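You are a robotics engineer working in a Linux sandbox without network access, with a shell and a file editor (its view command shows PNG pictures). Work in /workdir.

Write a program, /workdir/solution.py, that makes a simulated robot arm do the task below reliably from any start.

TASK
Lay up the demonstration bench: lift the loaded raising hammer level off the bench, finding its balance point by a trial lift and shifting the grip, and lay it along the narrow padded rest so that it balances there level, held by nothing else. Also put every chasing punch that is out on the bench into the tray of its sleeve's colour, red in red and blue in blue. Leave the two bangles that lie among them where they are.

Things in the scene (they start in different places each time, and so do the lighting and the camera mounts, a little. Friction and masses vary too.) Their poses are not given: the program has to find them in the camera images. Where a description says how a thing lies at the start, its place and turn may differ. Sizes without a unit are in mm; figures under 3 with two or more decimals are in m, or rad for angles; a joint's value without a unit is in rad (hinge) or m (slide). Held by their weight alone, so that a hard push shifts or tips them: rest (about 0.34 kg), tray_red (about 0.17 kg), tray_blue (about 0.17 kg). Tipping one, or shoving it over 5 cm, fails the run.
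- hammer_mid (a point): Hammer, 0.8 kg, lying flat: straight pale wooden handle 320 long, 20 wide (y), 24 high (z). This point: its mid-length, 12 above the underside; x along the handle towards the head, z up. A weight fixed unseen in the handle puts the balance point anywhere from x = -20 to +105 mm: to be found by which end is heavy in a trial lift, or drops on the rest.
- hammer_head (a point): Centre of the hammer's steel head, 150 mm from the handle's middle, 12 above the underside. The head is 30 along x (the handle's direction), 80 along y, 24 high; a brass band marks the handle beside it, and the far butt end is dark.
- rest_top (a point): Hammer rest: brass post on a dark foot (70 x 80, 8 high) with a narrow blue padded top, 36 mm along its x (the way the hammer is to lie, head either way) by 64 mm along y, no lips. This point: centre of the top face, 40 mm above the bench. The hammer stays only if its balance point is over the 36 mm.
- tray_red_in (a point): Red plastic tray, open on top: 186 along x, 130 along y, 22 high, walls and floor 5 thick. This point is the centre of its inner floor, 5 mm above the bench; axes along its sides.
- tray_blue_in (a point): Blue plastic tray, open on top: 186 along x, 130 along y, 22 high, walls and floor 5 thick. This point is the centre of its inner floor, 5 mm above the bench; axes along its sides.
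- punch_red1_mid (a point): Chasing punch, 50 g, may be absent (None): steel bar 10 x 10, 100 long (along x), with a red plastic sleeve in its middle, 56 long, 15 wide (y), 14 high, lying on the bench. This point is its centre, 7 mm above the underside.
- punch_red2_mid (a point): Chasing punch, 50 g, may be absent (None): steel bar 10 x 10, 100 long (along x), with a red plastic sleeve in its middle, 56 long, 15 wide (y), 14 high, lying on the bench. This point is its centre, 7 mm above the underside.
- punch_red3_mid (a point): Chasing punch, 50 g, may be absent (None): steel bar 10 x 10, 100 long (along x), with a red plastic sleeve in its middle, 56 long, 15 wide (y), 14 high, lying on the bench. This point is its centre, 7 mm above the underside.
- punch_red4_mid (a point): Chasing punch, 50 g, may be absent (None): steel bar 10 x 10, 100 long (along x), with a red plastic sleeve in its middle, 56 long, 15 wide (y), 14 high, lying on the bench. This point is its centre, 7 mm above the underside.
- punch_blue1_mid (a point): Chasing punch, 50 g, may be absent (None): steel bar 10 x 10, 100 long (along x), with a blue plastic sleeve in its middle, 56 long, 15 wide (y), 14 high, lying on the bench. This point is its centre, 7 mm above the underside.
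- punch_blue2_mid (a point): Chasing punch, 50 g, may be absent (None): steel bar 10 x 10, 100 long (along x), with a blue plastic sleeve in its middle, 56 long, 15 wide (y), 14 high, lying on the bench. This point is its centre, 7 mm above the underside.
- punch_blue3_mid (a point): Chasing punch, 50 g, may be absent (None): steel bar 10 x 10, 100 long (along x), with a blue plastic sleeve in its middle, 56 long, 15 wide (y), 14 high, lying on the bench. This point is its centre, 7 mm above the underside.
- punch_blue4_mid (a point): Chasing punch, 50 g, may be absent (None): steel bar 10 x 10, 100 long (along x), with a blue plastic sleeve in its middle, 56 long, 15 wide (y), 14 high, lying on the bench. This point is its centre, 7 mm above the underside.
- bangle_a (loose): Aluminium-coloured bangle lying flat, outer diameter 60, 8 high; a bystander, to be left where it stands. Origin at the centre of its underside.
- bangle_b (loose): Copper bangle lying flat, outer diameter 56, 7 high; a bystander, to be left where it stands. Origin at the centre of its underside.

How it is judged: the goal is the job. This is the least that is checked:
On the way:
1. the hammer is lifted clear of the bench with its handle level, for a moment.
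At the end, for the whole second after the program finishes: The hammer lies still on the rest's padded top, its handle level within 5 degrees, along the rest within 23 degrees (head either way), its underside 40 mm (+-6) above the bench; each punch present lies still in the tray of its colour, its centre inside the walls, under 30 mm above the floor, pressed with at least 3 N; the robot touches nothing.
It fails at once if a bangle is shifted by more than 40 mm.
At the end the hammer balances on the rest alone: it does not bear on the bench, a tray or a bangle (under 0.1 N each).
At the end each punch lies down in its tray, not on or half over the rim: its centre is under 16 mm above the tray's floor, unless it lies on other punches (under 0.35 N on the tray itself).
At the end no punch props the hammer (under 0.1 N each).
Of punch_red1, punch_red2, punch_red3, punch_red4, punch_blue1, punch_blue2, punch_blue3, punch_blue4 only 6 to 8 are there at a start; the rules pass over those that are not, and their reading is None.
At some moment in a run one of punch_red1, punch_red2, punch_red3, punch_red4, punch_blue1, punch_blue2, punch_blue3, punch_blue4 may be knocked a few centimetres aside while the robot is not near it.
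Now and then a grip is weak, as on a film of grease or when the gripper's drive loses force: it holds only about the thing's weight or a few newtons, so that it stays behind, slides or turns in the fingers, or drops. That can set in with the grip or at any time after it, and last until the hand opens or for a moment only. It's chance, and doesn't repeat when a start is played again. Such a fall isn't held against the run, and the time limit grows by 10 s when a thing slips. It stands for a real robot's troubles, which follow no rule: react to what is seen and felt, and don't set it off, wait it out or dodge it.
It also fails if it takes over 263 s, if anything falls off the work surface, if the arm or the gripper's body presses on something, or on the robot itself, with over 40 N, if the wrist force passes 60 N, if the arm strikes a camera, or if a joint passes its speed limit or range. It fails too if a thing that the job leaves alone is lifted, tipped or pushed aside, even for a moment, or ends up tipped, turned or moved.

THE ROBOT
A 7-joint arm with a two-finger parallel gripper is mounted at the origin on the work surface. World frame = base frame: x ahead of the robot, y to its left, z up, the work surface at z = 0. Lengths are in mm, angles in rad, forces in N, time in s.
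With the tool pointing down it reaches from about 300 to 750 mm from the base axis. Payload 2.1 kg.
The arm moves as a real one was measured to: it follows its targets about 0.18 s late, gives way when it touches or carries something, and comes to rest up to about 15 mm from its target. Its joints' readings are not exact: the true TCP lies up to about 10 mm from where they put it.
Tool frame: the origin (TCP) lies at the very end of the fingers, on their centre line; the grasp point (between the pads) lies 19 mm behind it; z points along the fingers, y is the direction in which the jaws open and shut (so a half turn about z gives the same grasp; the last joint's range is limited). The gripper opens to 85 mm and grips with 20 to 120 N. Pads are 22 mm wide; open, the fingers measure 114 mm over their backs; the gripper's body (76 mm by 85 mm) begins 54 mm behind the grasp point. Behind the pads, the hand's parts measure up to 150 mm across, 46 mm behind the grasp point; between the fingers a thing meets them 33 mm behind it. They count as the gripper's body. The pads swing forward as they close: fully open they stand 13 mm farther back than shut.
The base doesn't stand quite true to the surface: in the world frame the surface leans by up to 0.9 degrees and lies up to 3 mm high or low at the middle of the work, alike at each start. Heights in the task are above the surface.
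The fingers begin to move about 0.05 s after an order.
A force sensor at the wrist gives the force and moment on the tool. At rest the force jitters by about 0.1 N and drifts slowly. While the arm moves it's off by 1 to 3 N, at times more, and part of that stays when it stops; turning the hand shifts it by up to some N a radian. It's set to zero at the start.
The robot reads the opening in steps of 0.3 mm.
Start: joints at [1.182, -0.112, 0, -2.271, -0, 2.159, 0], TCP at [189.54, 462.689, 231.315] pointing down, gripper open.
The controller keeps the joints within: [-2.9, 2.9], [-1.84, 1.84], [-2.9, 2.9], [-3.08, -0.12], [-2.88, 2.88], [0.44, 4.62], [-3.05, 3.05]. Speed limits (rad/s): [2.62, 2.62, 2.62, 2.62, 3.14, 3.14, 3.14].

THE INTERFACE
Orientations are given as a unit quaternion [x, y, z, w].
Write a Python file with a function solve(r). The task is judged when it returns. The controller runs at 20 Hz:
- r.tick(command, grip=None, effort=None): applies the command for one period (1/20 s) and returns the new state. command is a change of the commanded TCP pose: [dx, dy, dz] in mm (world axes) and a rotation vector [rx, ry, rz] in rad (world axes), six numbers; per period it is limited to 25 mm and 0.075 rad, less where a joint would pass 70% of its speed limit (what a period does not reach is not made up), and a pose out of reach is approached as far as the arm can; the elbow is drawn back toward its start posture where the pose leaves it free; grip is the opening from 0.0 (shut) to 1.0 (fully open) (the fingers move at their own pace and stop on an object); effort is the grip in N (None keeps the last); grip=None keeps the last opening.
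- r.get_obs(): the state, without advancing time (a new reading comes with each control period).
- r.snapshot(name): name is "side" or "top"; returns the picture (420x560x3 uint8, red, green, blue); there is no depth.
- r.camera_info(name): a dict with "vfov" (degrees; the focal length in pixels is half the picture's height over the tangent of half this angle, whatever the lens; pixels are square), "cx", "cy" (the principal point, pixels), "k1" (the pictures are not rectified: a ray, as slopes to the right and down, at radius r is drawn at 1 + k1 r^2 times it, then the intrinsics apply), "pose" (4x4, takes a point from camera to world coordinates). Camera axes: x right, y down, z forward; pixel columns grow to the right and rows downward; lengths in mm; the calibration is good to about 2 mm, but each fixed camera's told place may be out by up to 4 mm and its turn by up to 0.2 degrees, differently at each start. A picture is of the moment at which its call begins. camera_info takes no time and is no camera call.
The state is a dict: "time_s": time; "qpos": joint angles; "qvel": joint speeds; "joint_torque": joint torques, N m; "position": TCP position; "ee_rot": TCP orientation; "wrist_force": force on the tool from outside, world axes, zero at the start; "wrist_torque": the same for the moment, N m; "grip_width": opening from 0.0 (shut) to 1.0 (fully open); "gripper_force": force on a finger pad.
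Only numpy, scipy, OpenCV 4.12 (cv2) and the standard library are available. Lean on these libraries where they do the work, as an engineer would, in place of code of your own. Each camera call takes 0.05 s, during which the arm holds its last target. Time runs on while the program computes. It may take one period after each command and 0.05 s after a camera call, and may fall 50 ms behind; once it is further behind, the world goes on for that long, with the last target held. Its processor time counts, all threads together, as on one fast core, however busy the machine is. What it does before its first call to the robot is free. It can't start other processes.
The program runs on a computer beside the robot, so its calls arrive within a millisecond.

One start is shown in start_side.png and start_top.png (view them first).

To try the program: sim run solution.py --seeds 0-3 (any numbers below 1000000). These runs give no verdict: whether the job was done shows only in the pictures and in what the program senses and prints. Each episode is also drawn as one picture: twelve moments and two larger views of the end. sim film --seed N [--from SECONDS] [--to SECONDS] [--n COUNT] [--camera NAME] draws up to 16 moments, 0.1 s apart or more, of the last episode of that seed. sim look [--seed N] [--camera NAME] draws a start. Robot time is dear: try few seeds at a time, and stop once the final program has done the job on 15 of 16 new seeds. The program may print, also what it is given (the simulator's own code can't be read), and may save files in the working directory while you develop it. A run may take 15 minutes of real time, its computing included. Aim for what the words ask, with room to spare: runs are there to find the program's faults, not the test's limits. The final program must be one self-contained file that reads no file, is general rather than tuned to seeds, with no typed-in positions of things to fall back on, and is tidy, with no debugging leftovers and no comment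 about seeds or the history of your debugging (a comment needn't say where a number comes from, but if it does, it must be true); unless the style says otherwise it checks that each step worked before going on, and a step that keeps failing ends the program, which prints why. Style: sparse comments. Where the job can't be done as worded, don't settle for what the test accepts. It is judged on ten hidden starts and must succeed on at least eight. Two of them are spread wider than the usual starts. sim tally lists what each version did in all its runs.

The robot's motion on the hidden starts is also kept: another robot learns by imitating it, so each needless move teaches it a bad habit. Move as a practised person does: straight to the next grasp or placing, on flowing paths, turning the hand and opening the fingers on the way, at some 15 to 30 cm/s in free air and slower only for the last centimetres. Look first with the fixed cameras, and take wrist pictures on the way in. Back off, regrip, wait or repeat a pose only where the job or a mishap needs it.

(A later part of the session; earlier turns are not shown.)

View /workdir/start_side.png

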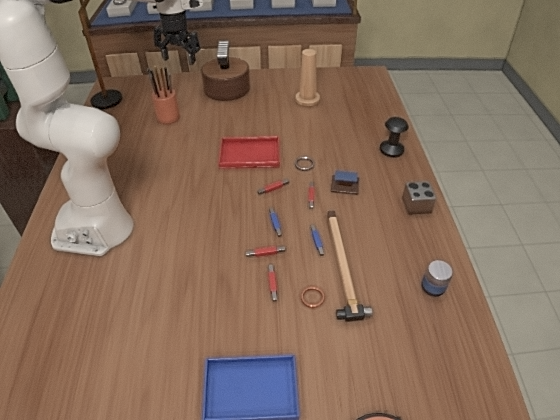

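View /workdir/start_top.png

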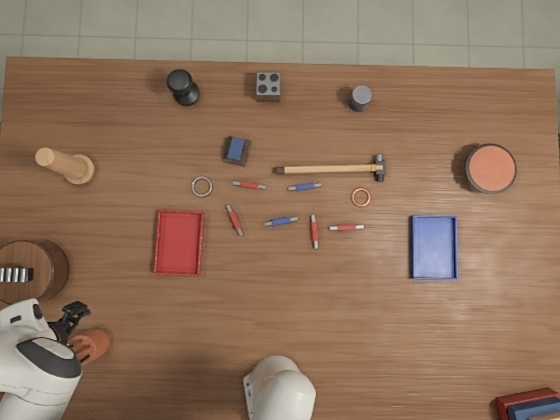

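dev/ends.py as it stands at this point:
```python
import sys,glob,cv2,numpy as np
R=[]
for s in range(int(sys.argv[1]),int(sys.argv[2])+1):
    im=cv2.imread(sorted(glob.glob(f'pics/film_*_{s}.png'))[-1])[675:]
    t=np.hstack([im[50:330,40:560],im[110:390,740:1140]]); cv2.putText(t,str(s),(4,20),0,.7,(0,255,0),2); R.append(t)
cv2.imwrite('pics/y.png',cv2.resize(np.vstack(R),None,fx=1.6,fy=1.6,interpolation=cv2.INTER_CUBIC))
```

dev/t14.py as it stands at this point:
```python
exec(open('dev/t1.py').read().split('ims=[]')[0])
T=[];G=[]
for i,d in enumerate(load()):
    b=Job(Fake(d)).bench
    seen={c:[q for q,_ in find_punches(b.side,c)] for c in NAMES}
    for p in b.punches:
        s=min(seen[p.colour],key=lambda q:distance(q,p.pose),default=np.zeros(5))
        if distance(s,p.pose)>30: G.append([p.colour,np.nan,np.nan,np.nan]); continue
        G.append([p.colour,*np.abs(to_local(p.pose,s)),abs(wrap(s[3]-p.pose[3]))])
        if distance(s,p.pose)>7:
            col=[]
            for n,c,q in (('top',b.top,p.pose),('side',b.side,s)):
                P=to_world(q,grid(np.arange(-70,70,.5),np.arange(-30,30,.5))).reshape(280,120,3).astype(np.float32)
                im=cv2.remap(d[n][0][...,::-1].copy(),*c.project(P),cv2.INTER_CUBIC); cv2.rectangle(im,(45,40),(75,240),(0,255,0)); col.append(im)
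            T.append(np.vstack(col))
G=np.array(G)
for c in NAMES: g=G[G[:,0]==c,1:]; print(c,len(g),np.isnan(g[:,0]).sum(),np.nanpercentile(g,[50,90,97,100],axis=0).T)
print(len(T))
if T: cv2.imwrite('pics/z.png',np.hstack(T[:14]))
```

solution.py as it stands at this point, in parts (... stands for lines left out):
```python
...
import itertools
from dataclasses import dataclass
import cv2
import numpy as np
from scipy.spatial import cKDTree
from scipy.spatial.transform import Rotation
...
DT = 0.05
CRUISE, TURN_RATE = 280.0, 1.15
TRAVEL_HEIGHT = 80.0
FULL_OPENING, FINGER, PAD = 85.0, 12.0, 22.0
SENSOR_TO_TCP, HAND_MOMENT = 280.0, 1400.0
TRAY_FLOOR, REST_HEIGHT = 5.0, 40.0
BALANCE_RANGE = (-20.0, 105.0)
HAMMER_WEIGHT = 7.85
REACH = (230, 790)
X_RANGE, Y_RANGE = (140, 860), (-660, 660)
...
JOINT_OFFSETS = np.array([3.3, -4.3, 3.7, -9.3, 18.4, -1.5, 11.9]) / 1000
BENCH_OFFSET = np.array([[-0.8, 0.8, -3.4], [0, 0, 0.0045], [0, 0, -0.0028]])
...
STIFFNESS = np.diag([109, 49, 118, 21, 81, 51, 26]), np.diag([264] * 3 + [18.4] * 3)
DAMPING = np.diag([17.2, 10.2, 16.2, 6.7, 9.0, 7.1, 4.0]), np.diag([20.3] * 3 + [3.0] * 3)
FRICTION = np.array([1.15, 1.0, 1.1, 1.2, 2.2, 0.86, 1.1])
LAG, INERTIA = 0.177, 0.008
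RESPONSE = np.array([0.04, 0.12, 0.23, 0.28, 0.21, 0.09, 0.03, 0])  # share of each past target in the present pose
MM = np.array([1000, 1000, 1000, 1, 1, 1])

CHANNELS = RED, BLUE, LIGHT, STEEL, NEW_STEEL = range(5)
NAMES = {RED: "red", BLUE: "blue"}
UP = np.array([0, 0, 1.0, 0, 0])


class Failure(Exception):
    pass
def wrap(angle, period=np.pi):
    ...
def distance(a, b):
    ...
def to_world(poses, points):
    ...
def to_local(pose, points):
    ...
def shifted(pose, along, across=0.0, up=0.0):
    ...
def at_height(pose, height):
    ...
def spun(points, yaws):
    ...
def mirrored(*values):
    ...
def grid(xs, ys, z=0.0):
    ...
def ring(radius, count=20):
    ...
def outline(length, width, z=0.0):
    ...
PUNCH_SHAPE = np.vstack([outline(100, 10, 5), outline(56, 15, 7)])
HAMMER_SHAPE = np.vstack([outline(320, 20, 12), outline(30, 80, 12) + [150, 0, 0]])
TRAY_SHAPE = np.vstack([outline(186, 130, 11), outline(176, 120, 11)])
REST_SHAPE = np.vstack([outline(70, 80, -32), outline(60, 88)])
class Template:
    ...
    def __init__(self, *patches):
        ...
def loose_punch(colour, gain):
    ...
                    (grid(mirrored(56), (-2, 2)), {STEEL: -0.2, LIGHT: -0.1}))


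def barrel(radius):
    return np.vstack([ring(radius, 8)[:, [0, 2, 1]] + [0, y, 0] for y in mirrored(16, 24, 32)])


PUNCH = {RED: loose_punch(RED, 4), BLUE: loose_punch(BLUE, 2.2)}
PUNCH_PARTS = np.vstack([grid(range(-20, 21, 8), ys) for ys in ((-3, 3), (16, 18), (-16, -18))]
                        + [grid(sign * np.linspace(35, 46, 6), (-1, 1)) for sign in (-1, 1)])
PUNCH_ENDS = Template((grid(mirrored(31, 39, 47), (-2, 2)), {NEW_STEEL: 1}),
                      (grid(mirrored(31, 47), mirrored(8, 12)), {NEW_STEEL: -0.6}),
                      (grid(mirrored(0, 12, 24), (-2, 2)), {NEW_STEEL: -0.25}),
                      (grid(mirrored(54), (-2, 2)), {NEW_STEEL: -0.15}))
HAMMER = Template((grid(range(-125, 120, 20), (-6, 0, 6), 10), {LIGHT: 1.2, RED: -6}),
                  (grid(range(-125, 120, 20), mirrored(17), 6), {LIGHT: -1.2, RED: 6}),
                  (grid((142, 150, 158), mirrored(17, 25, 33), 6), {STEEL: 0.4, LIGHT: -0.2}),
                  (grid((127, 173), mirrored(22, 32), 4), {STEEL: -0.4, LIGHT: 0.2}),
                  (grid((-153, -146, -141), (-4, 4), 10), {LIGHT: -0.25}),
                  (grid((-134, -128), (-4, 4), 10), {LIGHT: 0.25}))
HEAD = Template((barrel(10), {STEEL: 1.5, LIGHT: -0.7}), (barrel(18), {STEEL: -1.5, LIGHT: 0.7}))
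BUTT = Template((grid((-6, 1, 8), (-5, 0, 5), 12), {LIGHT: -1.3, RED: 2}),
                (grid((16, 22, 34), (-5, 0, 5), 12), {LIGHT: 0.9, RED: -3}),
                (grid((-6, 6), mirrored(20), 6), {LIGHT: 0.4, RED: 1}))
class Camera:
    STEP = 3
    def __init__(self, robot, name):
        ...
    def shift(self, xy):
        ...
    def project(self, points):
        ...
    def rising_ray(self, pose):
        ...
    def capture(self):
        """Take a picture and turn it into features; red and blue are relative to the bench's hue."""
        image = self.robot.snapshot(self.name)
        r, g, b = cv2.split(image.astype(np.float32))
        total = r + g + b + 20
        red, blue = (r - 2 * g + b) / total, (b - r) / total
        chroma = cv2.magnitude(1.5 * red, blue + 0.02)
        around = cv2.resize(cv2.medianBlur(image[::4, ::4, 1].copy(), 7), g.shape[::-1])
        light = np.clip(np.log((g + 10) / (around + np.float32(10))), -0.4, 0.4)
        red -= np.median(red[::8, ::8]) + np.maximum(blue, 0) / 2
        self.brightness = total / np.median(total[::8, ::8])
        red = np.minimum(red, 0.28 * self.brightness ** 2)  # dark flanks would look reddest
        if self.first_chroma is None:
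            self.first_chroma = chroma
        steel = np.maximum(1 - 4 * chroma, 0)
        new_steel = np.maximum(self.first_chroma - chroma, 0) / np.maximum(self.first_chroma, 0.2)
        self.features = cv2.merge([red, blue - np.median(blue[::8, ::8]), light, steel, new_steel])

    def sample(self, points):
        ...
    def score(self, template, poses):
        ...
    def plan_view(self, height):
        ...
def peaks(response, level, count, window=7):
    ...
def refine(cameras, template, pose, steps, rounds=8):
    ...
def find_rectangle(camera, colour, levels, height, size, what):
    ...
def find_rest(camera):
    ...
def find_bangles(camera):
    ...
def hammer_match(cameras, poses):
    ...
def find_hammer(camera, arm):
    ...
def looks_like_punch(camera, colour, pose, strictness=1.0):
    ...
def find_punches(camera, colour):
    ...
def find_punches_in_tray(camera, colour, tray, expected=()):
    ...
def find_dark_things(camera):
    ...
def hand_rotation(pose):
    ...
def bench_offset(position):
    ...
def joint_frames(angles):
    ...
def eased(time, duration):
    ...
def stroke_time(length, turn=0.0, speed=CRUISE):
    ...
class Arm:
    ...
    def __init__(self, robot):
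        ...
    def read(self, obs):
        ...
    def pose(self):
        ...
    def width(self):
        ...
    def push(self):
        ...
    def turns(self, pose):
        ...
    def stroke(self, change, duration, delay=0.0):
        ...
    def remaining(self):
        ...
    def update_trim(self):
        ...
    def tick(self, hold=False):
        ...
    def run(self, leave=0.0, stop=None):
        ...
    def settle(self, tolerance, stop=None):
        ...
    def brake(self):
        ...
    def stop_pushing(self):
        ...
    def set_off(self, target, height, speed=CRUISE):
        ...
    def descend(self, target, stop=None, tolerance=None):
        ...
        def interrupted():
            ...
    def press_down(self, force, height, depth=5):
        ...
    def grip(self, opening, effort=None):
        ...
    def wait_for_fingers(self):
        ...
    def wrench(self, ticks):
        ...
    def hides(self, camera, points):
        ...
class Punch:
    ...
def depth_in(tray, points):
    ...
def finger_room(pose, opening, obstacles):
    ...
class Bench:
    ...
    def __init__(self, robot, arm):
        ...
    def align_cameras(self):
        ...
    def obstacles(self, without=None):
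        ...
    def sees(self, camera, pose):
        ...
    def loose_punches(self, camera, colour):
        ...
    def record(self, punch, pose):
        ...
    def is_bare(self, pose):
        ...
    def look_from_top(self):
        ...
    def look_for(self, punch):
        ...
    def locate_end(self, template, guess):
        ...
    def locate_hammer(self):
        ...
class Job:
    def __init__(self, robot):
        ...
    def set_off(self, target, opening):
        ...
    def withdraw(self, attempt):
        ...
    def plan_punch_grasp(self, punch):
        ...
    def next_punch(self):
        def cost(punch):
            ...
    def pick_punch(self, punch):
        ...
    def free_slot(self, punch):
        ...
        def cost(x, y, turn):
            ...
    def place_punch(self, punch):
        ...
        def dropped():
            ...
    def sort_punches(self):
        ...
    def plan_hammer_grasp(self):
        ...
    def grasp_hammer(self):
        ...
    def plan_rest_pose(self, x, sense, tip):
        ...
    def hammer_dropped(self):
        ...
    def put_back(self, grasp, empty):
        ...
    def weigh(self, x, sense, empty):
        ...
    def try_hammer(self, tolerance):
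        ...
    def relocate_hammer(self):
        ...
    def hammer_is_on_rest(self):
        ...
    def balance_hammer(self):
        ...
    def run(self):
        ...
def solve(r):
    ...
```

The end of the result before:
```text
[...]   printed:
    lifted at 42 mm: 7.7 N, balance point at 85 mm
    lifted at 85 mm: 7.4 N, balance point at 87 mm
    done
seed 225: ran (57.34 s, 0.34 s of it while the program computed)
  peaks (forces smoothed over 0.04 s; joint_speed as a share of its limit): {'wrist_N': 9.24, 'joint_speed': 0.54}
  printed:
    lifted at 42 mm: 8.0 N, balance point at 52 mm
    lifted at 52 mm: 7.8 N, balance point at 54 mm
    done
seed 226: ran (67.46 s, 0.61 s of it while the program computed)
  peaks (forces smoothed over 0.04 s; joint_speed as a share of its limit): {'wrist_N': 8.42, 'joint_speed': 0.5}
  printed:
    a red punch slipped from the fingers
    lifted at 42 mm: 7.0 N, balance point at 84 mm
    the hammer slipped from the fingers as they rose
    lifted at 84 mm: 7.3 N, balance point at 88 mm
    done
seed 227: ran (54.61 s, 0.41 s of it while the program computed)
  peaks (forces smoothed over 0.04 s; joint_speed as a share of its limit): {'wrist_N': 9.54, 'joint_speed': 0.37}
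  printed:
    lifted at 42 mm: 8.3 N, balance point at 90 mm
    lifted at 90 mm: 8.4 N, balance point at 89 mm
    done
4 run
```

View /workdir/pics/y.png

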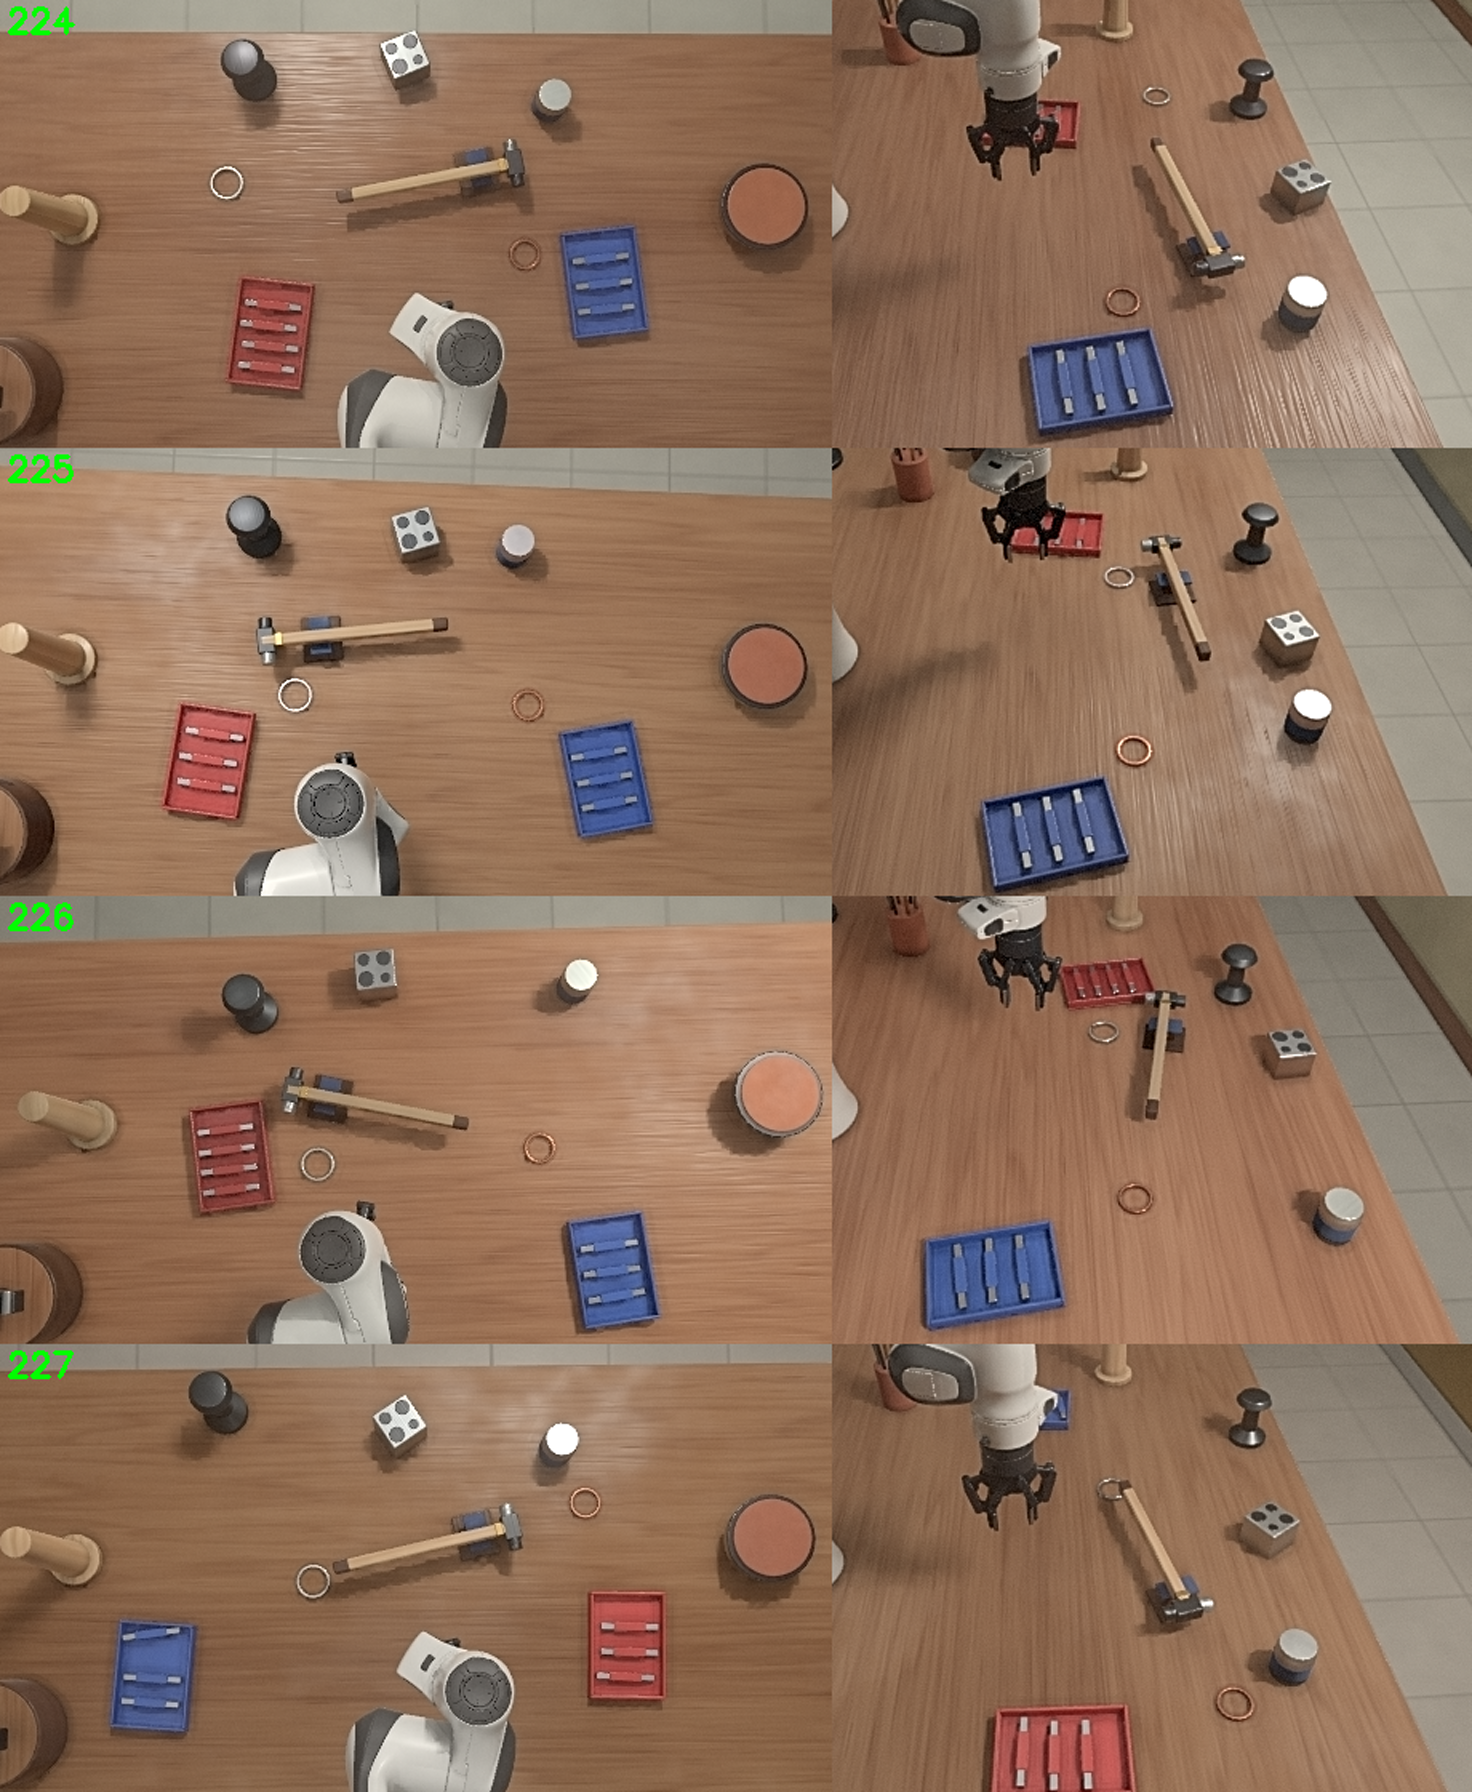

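```bash
cd /workdir; sim run solution.py --seeds 228-231 | grep -v drawn; python3 dev/ends.py 228 231
```

View /workdir/pics/y.png

```text
seed 228: ran (62.03 s, 0.38 s of it while the program computed)
  peaks (forces smoothed over 0.04 s; joint_speed as a share of its limit): {'wrist_N': 9.38, 'joint_speed': 0.39}
  printed:
    lifted at 42 mm: 8.2 N, balance point at 29 mm
    lifted at 29 mm: 8.1 N, balance point at 31 mm
    done
seed 229: ran (62.5 s, 0.55 s of it while the program computed)
  peaks (forces smoothed over 0.04 s; joint_speed as a share of its limit): {'wrist_N': 8.9, 'joint_speed': 0.54}
  printed:
    lifted at 42 mm: 7.4 N, balance point at 63 mm
    lifted at 63 mm: 7.6 N, balance point at 67 mm
    done
seed 230: ran (76.2 s, 0.5 s of it while the program computed)
  peaks (forces smoothed over 0.04 s; joint_speed as a share of its limit): {'wrist_N': 16.87, 'joint_speed': 0.49}
  printed:
    a blue punch slipped from the fingers
    lifted at 42 mm: 7.6 N, balance point at 12 mm
    lifted at 12 mm: 7.6 N, balance point at 7 mm
    done
seed 231: ran (58.13 s, 0.38 s of it while the program computed)
  peaks (forces smoothed over 0.04 s; joint_speed as a share of its limit): {'wrist_N': 9.06, 'joint_speed': 0.56}
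  printed:
    a blue punch slipped from the fingers
    lifted at 42 mm: 7.8 N, balance point at 71 mm
    lifted at 71 mm: 7.7 N, balance point at 71 mm
    done
4 run
```

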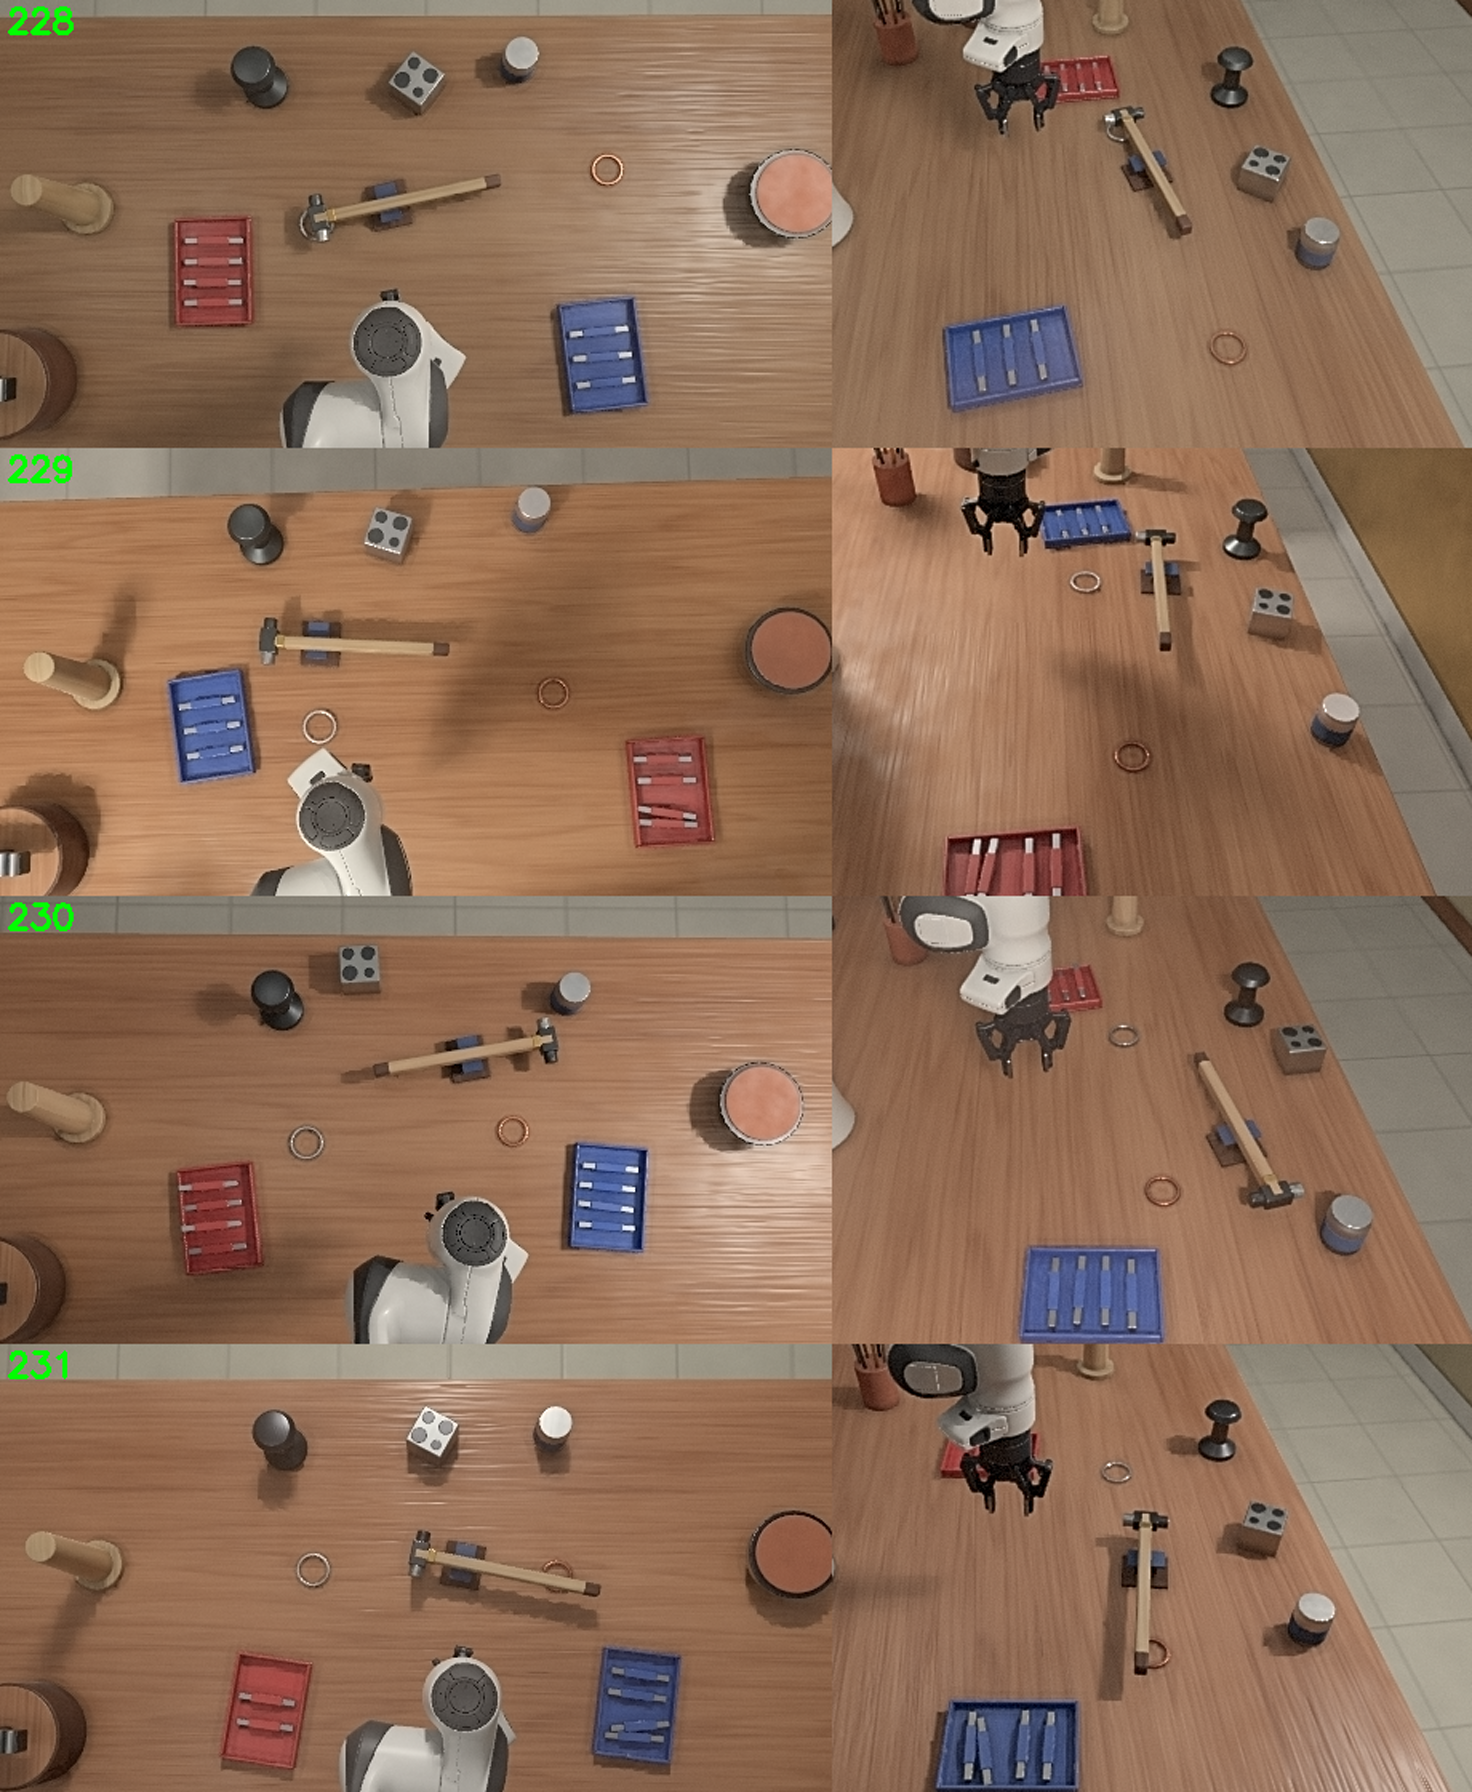

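```bash
cd /workdir; python3 -c "
import cv2
im=cv2.imread(sorted(__import__('glob').glob('pics/film_*_230.png'))[-1])[675:]
cv2.imwrite('pics/z.png',cv2.resize(im[200:300,130:230],None,fx=8,fy=8,interpolation=cv2.INTER_CUBIC))"; sim film --seed 230 --camera top --from 0 --to 60 --n 16
```

View /workdir/pics/z.png

```text
picture: /workdir/pics/part_0_230.png
```

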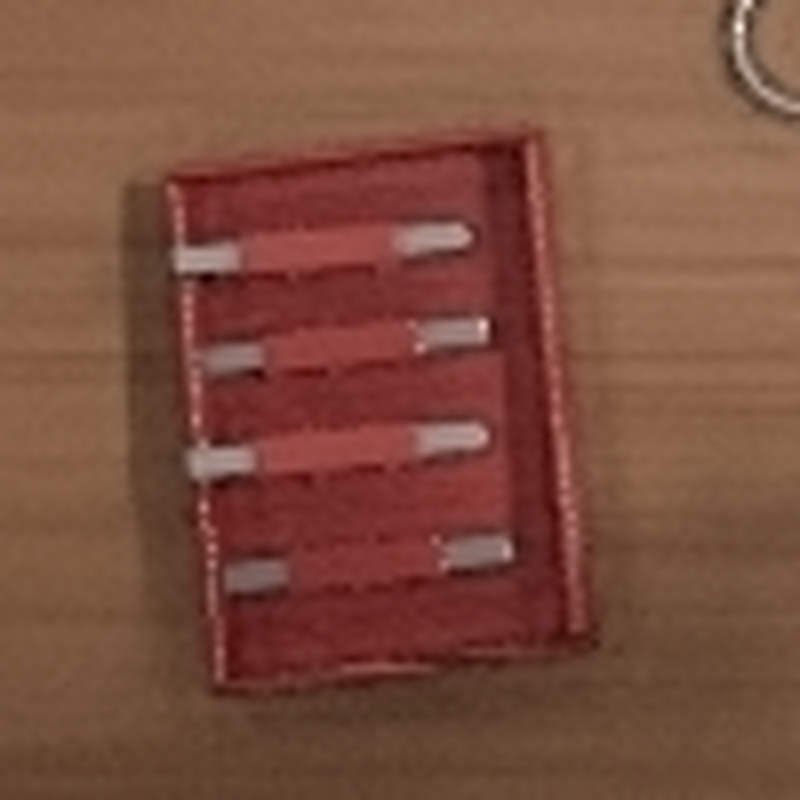

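```bash
cd /workdir; cat dev/probe.py dev/common.py; sim run dev/probe.py --seeds 230 | head -3; cat > dev/t15.py <<'E'
exec(open('dev/t1.py').read().split('ims=[]')[0])
d=load()[-1]; b=Job(Fake(d)).bench; T=[]
for c,t in b.trays.items():
    P=to_world(t,grid(np.arange(-120,120,.5),np.arange(-95,95,.5))).reshape(480,380,3).astype(np.float32); col=[]
    for im in (cv2.remap(d['top'][0][...,::-1].copy(),*b.top.project(P),cv2.INTER_CUBIC),cv2.applyColorMap(np.uint8(np.clip(b.top.sample(P)[...,c]*(700 if c==0 else 400),0,255)),2),cv2.remap(d['side'][0][...,::-1].copy(),*b.side.project(P),cv2.INTER_CUBIC)):
        cv2.rectangle(im,(60,54),(320,426),(0,255,0)); col.append(im)
    T.append(np.hstack(col))
print(b.top.origin-d['top_info']['pose'][:3,3],b.trays)
cv2.imwrite('pics/z.png',np.vstack(T))
E
python3 dev/t15.py
```

View /workdir/pics/z.png

View /workdir/pics/part_0_230.png

```text
import pickle, time, os, numpy as np
def solve(r):
    d={'obs':r.get_obs()}
    for c in ('top','side'):
        d[c+'_info']=r.camera_info(c)
        d[c]=[r.snapshot(c) for _ in range(1)]
    n=len([f for f in os.listdir('/workdir/data') if f.startswith('s')])
    pickle.dump(d,open(f'/workdir/data/s{time.time():.3f}.pkl','wb'))
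import pickle,glob,cv2,numpy as np
def load(p='data/s*.pkl'): return [pickle.load(open(f,'rb')) for f in sorted(glob.glob(p))]
def proj(info,P):
    T=info['pose']; c=(np.asarray(P,float)-T[:3,3])@T[:3,:3]
    s=c[...,:2]/c[...,2:]; s=s*(1+info['k1']*(s**2).sum(-1,keepdims=True))
    f=210/np.tan(np.radians(info['vfov'])/2)
    return s*f+[info['cx'],info['cy']]
def ortho(img,info,z,step=1):
    X,Y=np.meshgrid(np.arange(900,150,-step),np.arange(650,-650,-step),indexing='ij')
    uv=proj(info,np.stack([X,Y,X*0+z],-1)).astype(np.float32)
    return cv2.remap(img,uv[...,0],uv[...,1],cv2.INTER_CUBIC)
from scipy.spatial.transform import Rotation as R
def fk(q):
    T=np.eye(4);out=[]
    for a,d,al,t in zip([0,0,0,82.5,-82.5,0,88],[333,0,316,0,384,0,0],[0,-1,1,1,-1,1,1],q):
        al*=np.pi/2;ca,sa,ct,st=np.cos(al),np.sin(al),np.cos(t),np.sin(t)
        T=T@np.array([[ct,-st,0,a],[st*ca,ct*ca,-sa,-d*sa],[st*sa,ct*sa,ca,d*ca],[0,0,0,1]]);out.append(T)
    return np.array(out)
def jac(q):
    T=fk(q); p=T[-1,:3,3]+280.4*T[-1,:3,2]
    return np.vstack([np.cross(T[:,:3,2],p-T[:,:3,3]).T,T[:,:3,2].T])
seed 230: ran (1.4 s)
  peaks (forces smoothed over 0.04 s; joint_speed as a share of its limit): {'wrist_N': 0.05, 'joint_speed': 0.0}
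1 run
[-2.67 -0.61 -0.  ] {0: array([421.13, 353.99,  11.  ,   0.12,   0.  ]), 1: array([ 458.7 , -344.14,   11.  ,   -0.08,    0.  ])}
```

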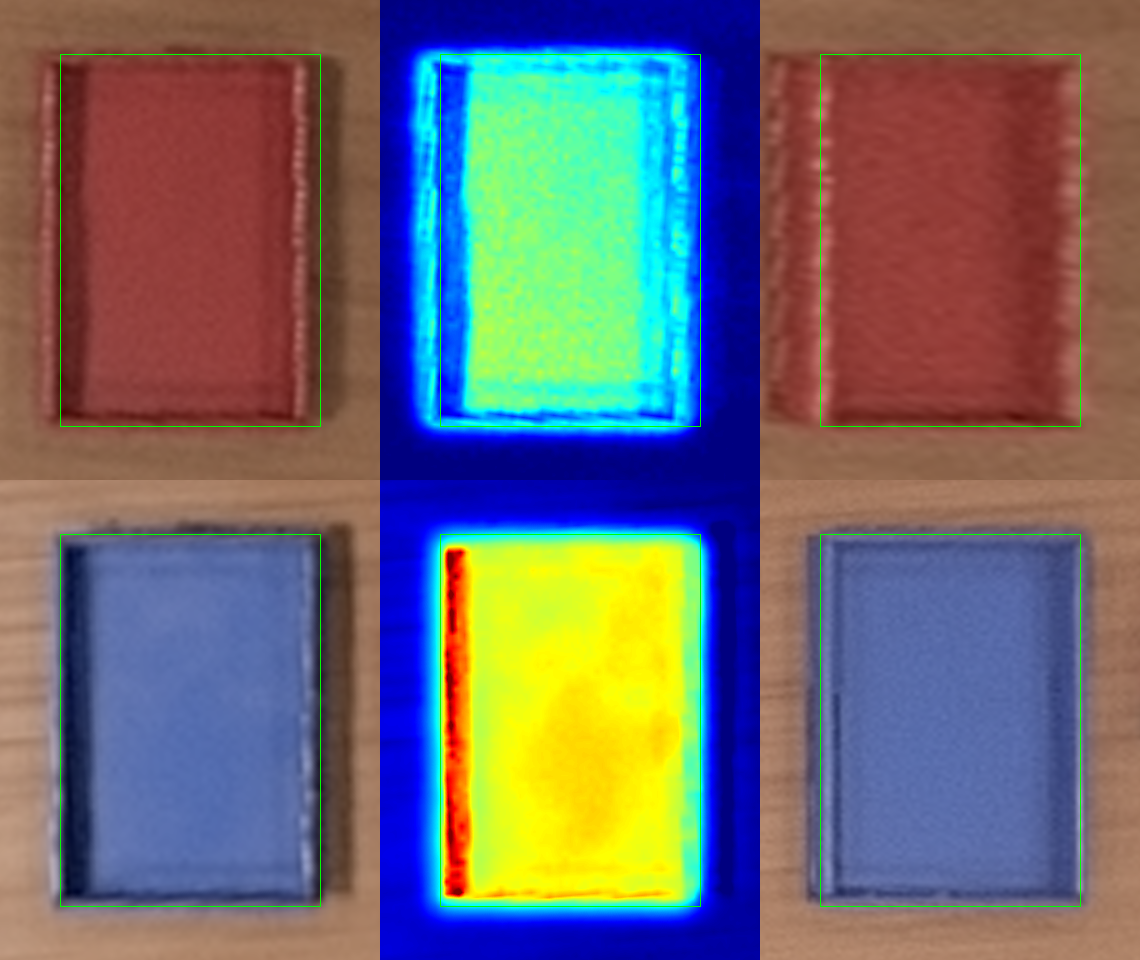

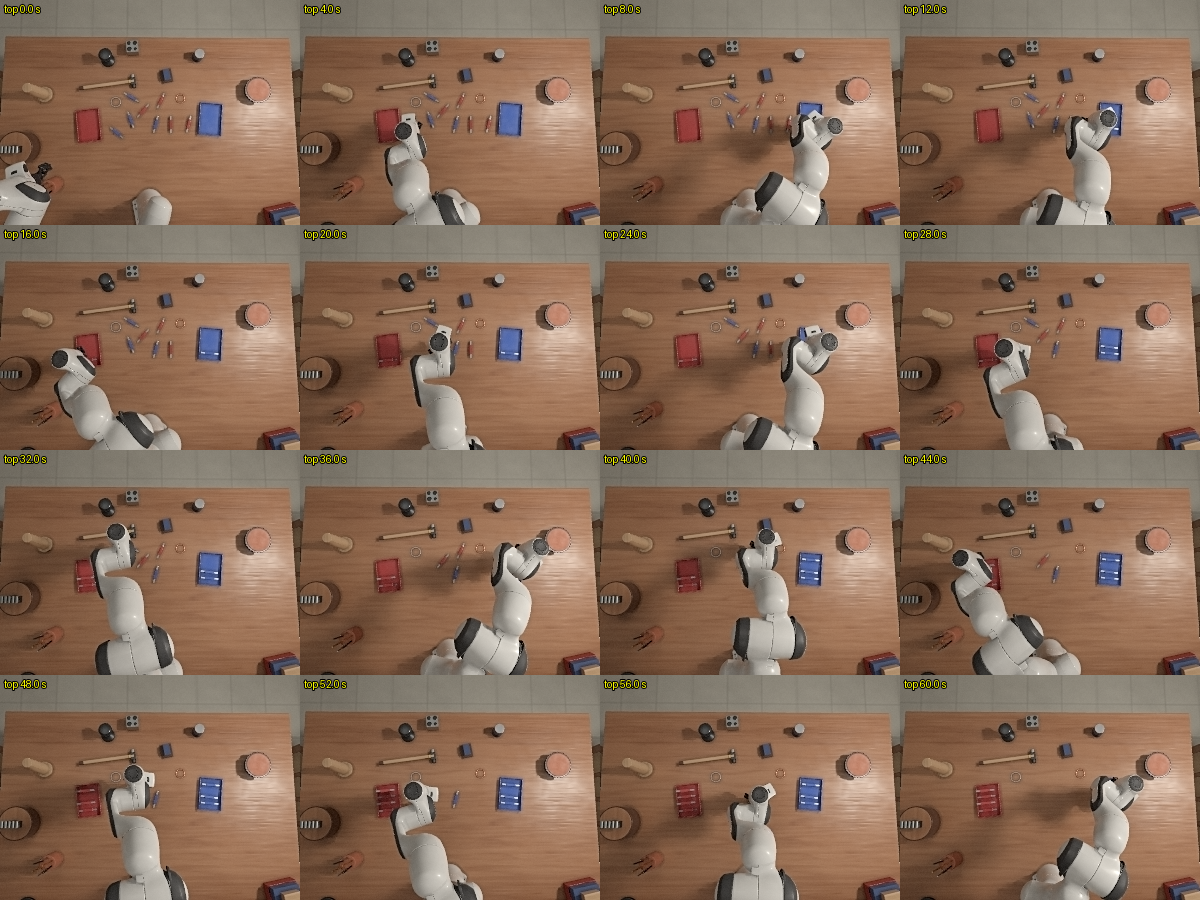

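```bash
cd /workdir; cp solution.py dev/v_89.py; python3 - <<'E'
s=open('solution.py').read()
s=s.replace("""        red = np.minimum(red, 0.28 * self.brightness ** 2)  # dark flanks would look reddest
""","""        lit_red = np.minimum(red, 0.28 * self.brightness ** 2)  # a sleeve's dark flank would look reddest
""")
s=s.replace("light, steel, new_steel])","light, steel, new_steel, lit_red])")
s=s.replace("STEEL, NEW_STEEL = range(5)","STEEL, NEW_STEEL, LIT_RED = range(6)")
s=s.replace("loose_punch(RED, 4)","loose_punch(LIT_RED, 4)")
open('solution.py','w').write(s)
E
export OMP_NUM_THREADS=1; python3 dev/t14.py; python3 dev/t8.py; cat dev/faults.py; cat > dev/t16.py <<'E'
exec(open('dev/t1.py').read().split('ims=[]')[0])
T=[]
for i,d in enumerate(load()):
  b=Job(Fake(d)).bench
  for c,t in b.trays.items():
    P=to_world(at_height(t,22),grid(np.arange(-105,105,2.),np.arange(-80,80,1.))).reshape(105,160,3).astype(np.float32)
    im=cv2.remap(d['top'][0][...,::-1].copy(),*b.top.project(P),cv2.INTER_CUBIC)
    for x in (15,145): im[:30,x]=im[-30:,x]=(0,255,0)
    im[6,60:100]=im[99,60:100]=(0,255,0); cv2.putText(im,str(i),(60,60),0,.5,(255,255,255)); T.append(im)
T+=[0*T[0]]*(-len(T)%12)
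cv2.imwrite('pics/z.png',np.vstack([np.hstack(T[k:k+12]) for k in range(0,len(T),12)]))
E
python3 dev/t16.py
```

View /workdir/pics/z.png

```text
0 211 104 [[0.95 2.89 4.01 4.7 ]
 [0.67 2.02 2.55 4.01]
 [0.01 0.03 0.05 0.06]]
1 221 11 [[1.05 2.98 3.9  5.64]
 [0.67 2.09 2.91 9.5 ]
 [0.02 0.03 0.05 0.25]]
1
n score strict ham match dyaw z room shx shy restx resty trayx trayy hamr
[[  6.     0.62   1.4    0.81   0.49   0.    12.     7.03  -5.15  -3.78 555.69  34.75 295.33 333.23   0.3 ]
 [  6.     0.63   1.4    0.92   0.53   0.    12.     7.44  -3.24  -3.45 569.54  48.12 297.02 344.55   0.31]
 [  7.     0.72   1.6    1.23   0.71   0.    12.    11.    -0.09   0.17 655.43 163.28 371.02 417.75   0.4 ]
 [  8.     0.79   1.7    1.41   0.84   0.01  12.    12.     3.13   4.38 699.06 263.84 476.69 465.92   0.68]
 [  8.     0.81   1.7    1.43   0.85   0.02  12.96  12.     5.72   4.99 710.04 271.18 517.55 469.99   0.93]]
[6, 8, 8, 6, 7, 7, 6, 8, 6, 7, 8, 8, 8, 6, 8, 8, 6, 7, 8, 6, 8, 7, 6, 7, 8, 7, 8, 7, 6, 8, 8, 8, 7, 6, 8, 7, 6, 6, 6, 7, 7, 6, 7, 6, 8, 8, 8, 7, 6, 7, 6, 7, 8, 8, 8, 8, 7, 6, 7, 6, 8]

_S=dict(n=0,slots=0,rest=0,open=0,drop=None)
_fs=Job.free_slot; _pr=Job.plan_rest_pose; _tk=_Rec.tick
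def _free(self,p):
    s=_fs(self,p); _S['slots']+=1

    if _S['slots']==2: print('INJECT rim'); s=shifted(s,-30)
    if _S['slots']==99: _S['drop']=-1; _S['slot']=s; print('INJECT drop near tray')
    return s
def _rest(self,*a):
    p=_pr(self,*a); _S['rest']+=1
    if _S['rest']==1: _S['drop']=34; print('INJECT hammer drop')
    if _S['rest']==2: print('INJECT off balance'); p=shifted(p,27)
    return p
def _tick(s,c,grip=None,effort=None):
    if _S['drop']==-1:
        if distance(_J[-1].arm.pose,_S['slot'])<75: _S['drop']=1
    if _S['drop'] and _S['drop']>0:
        _S['drop']-=1
        if _S['drop']==0: _S['open']=4
    if _S['open']>0: _S['open']-=1; grip=.33
    return _tk(s,c,grip,effort)
Job.free_slot=_free; Job.plan_rest_pose=_rest; _Rec.tick=_tick
_lh=Bench.locate_hammer
def _loc(self):
    ok=_lh(self); print('located',ok,self.hammer); return ok
Bench.locate_hammer=_loc
```

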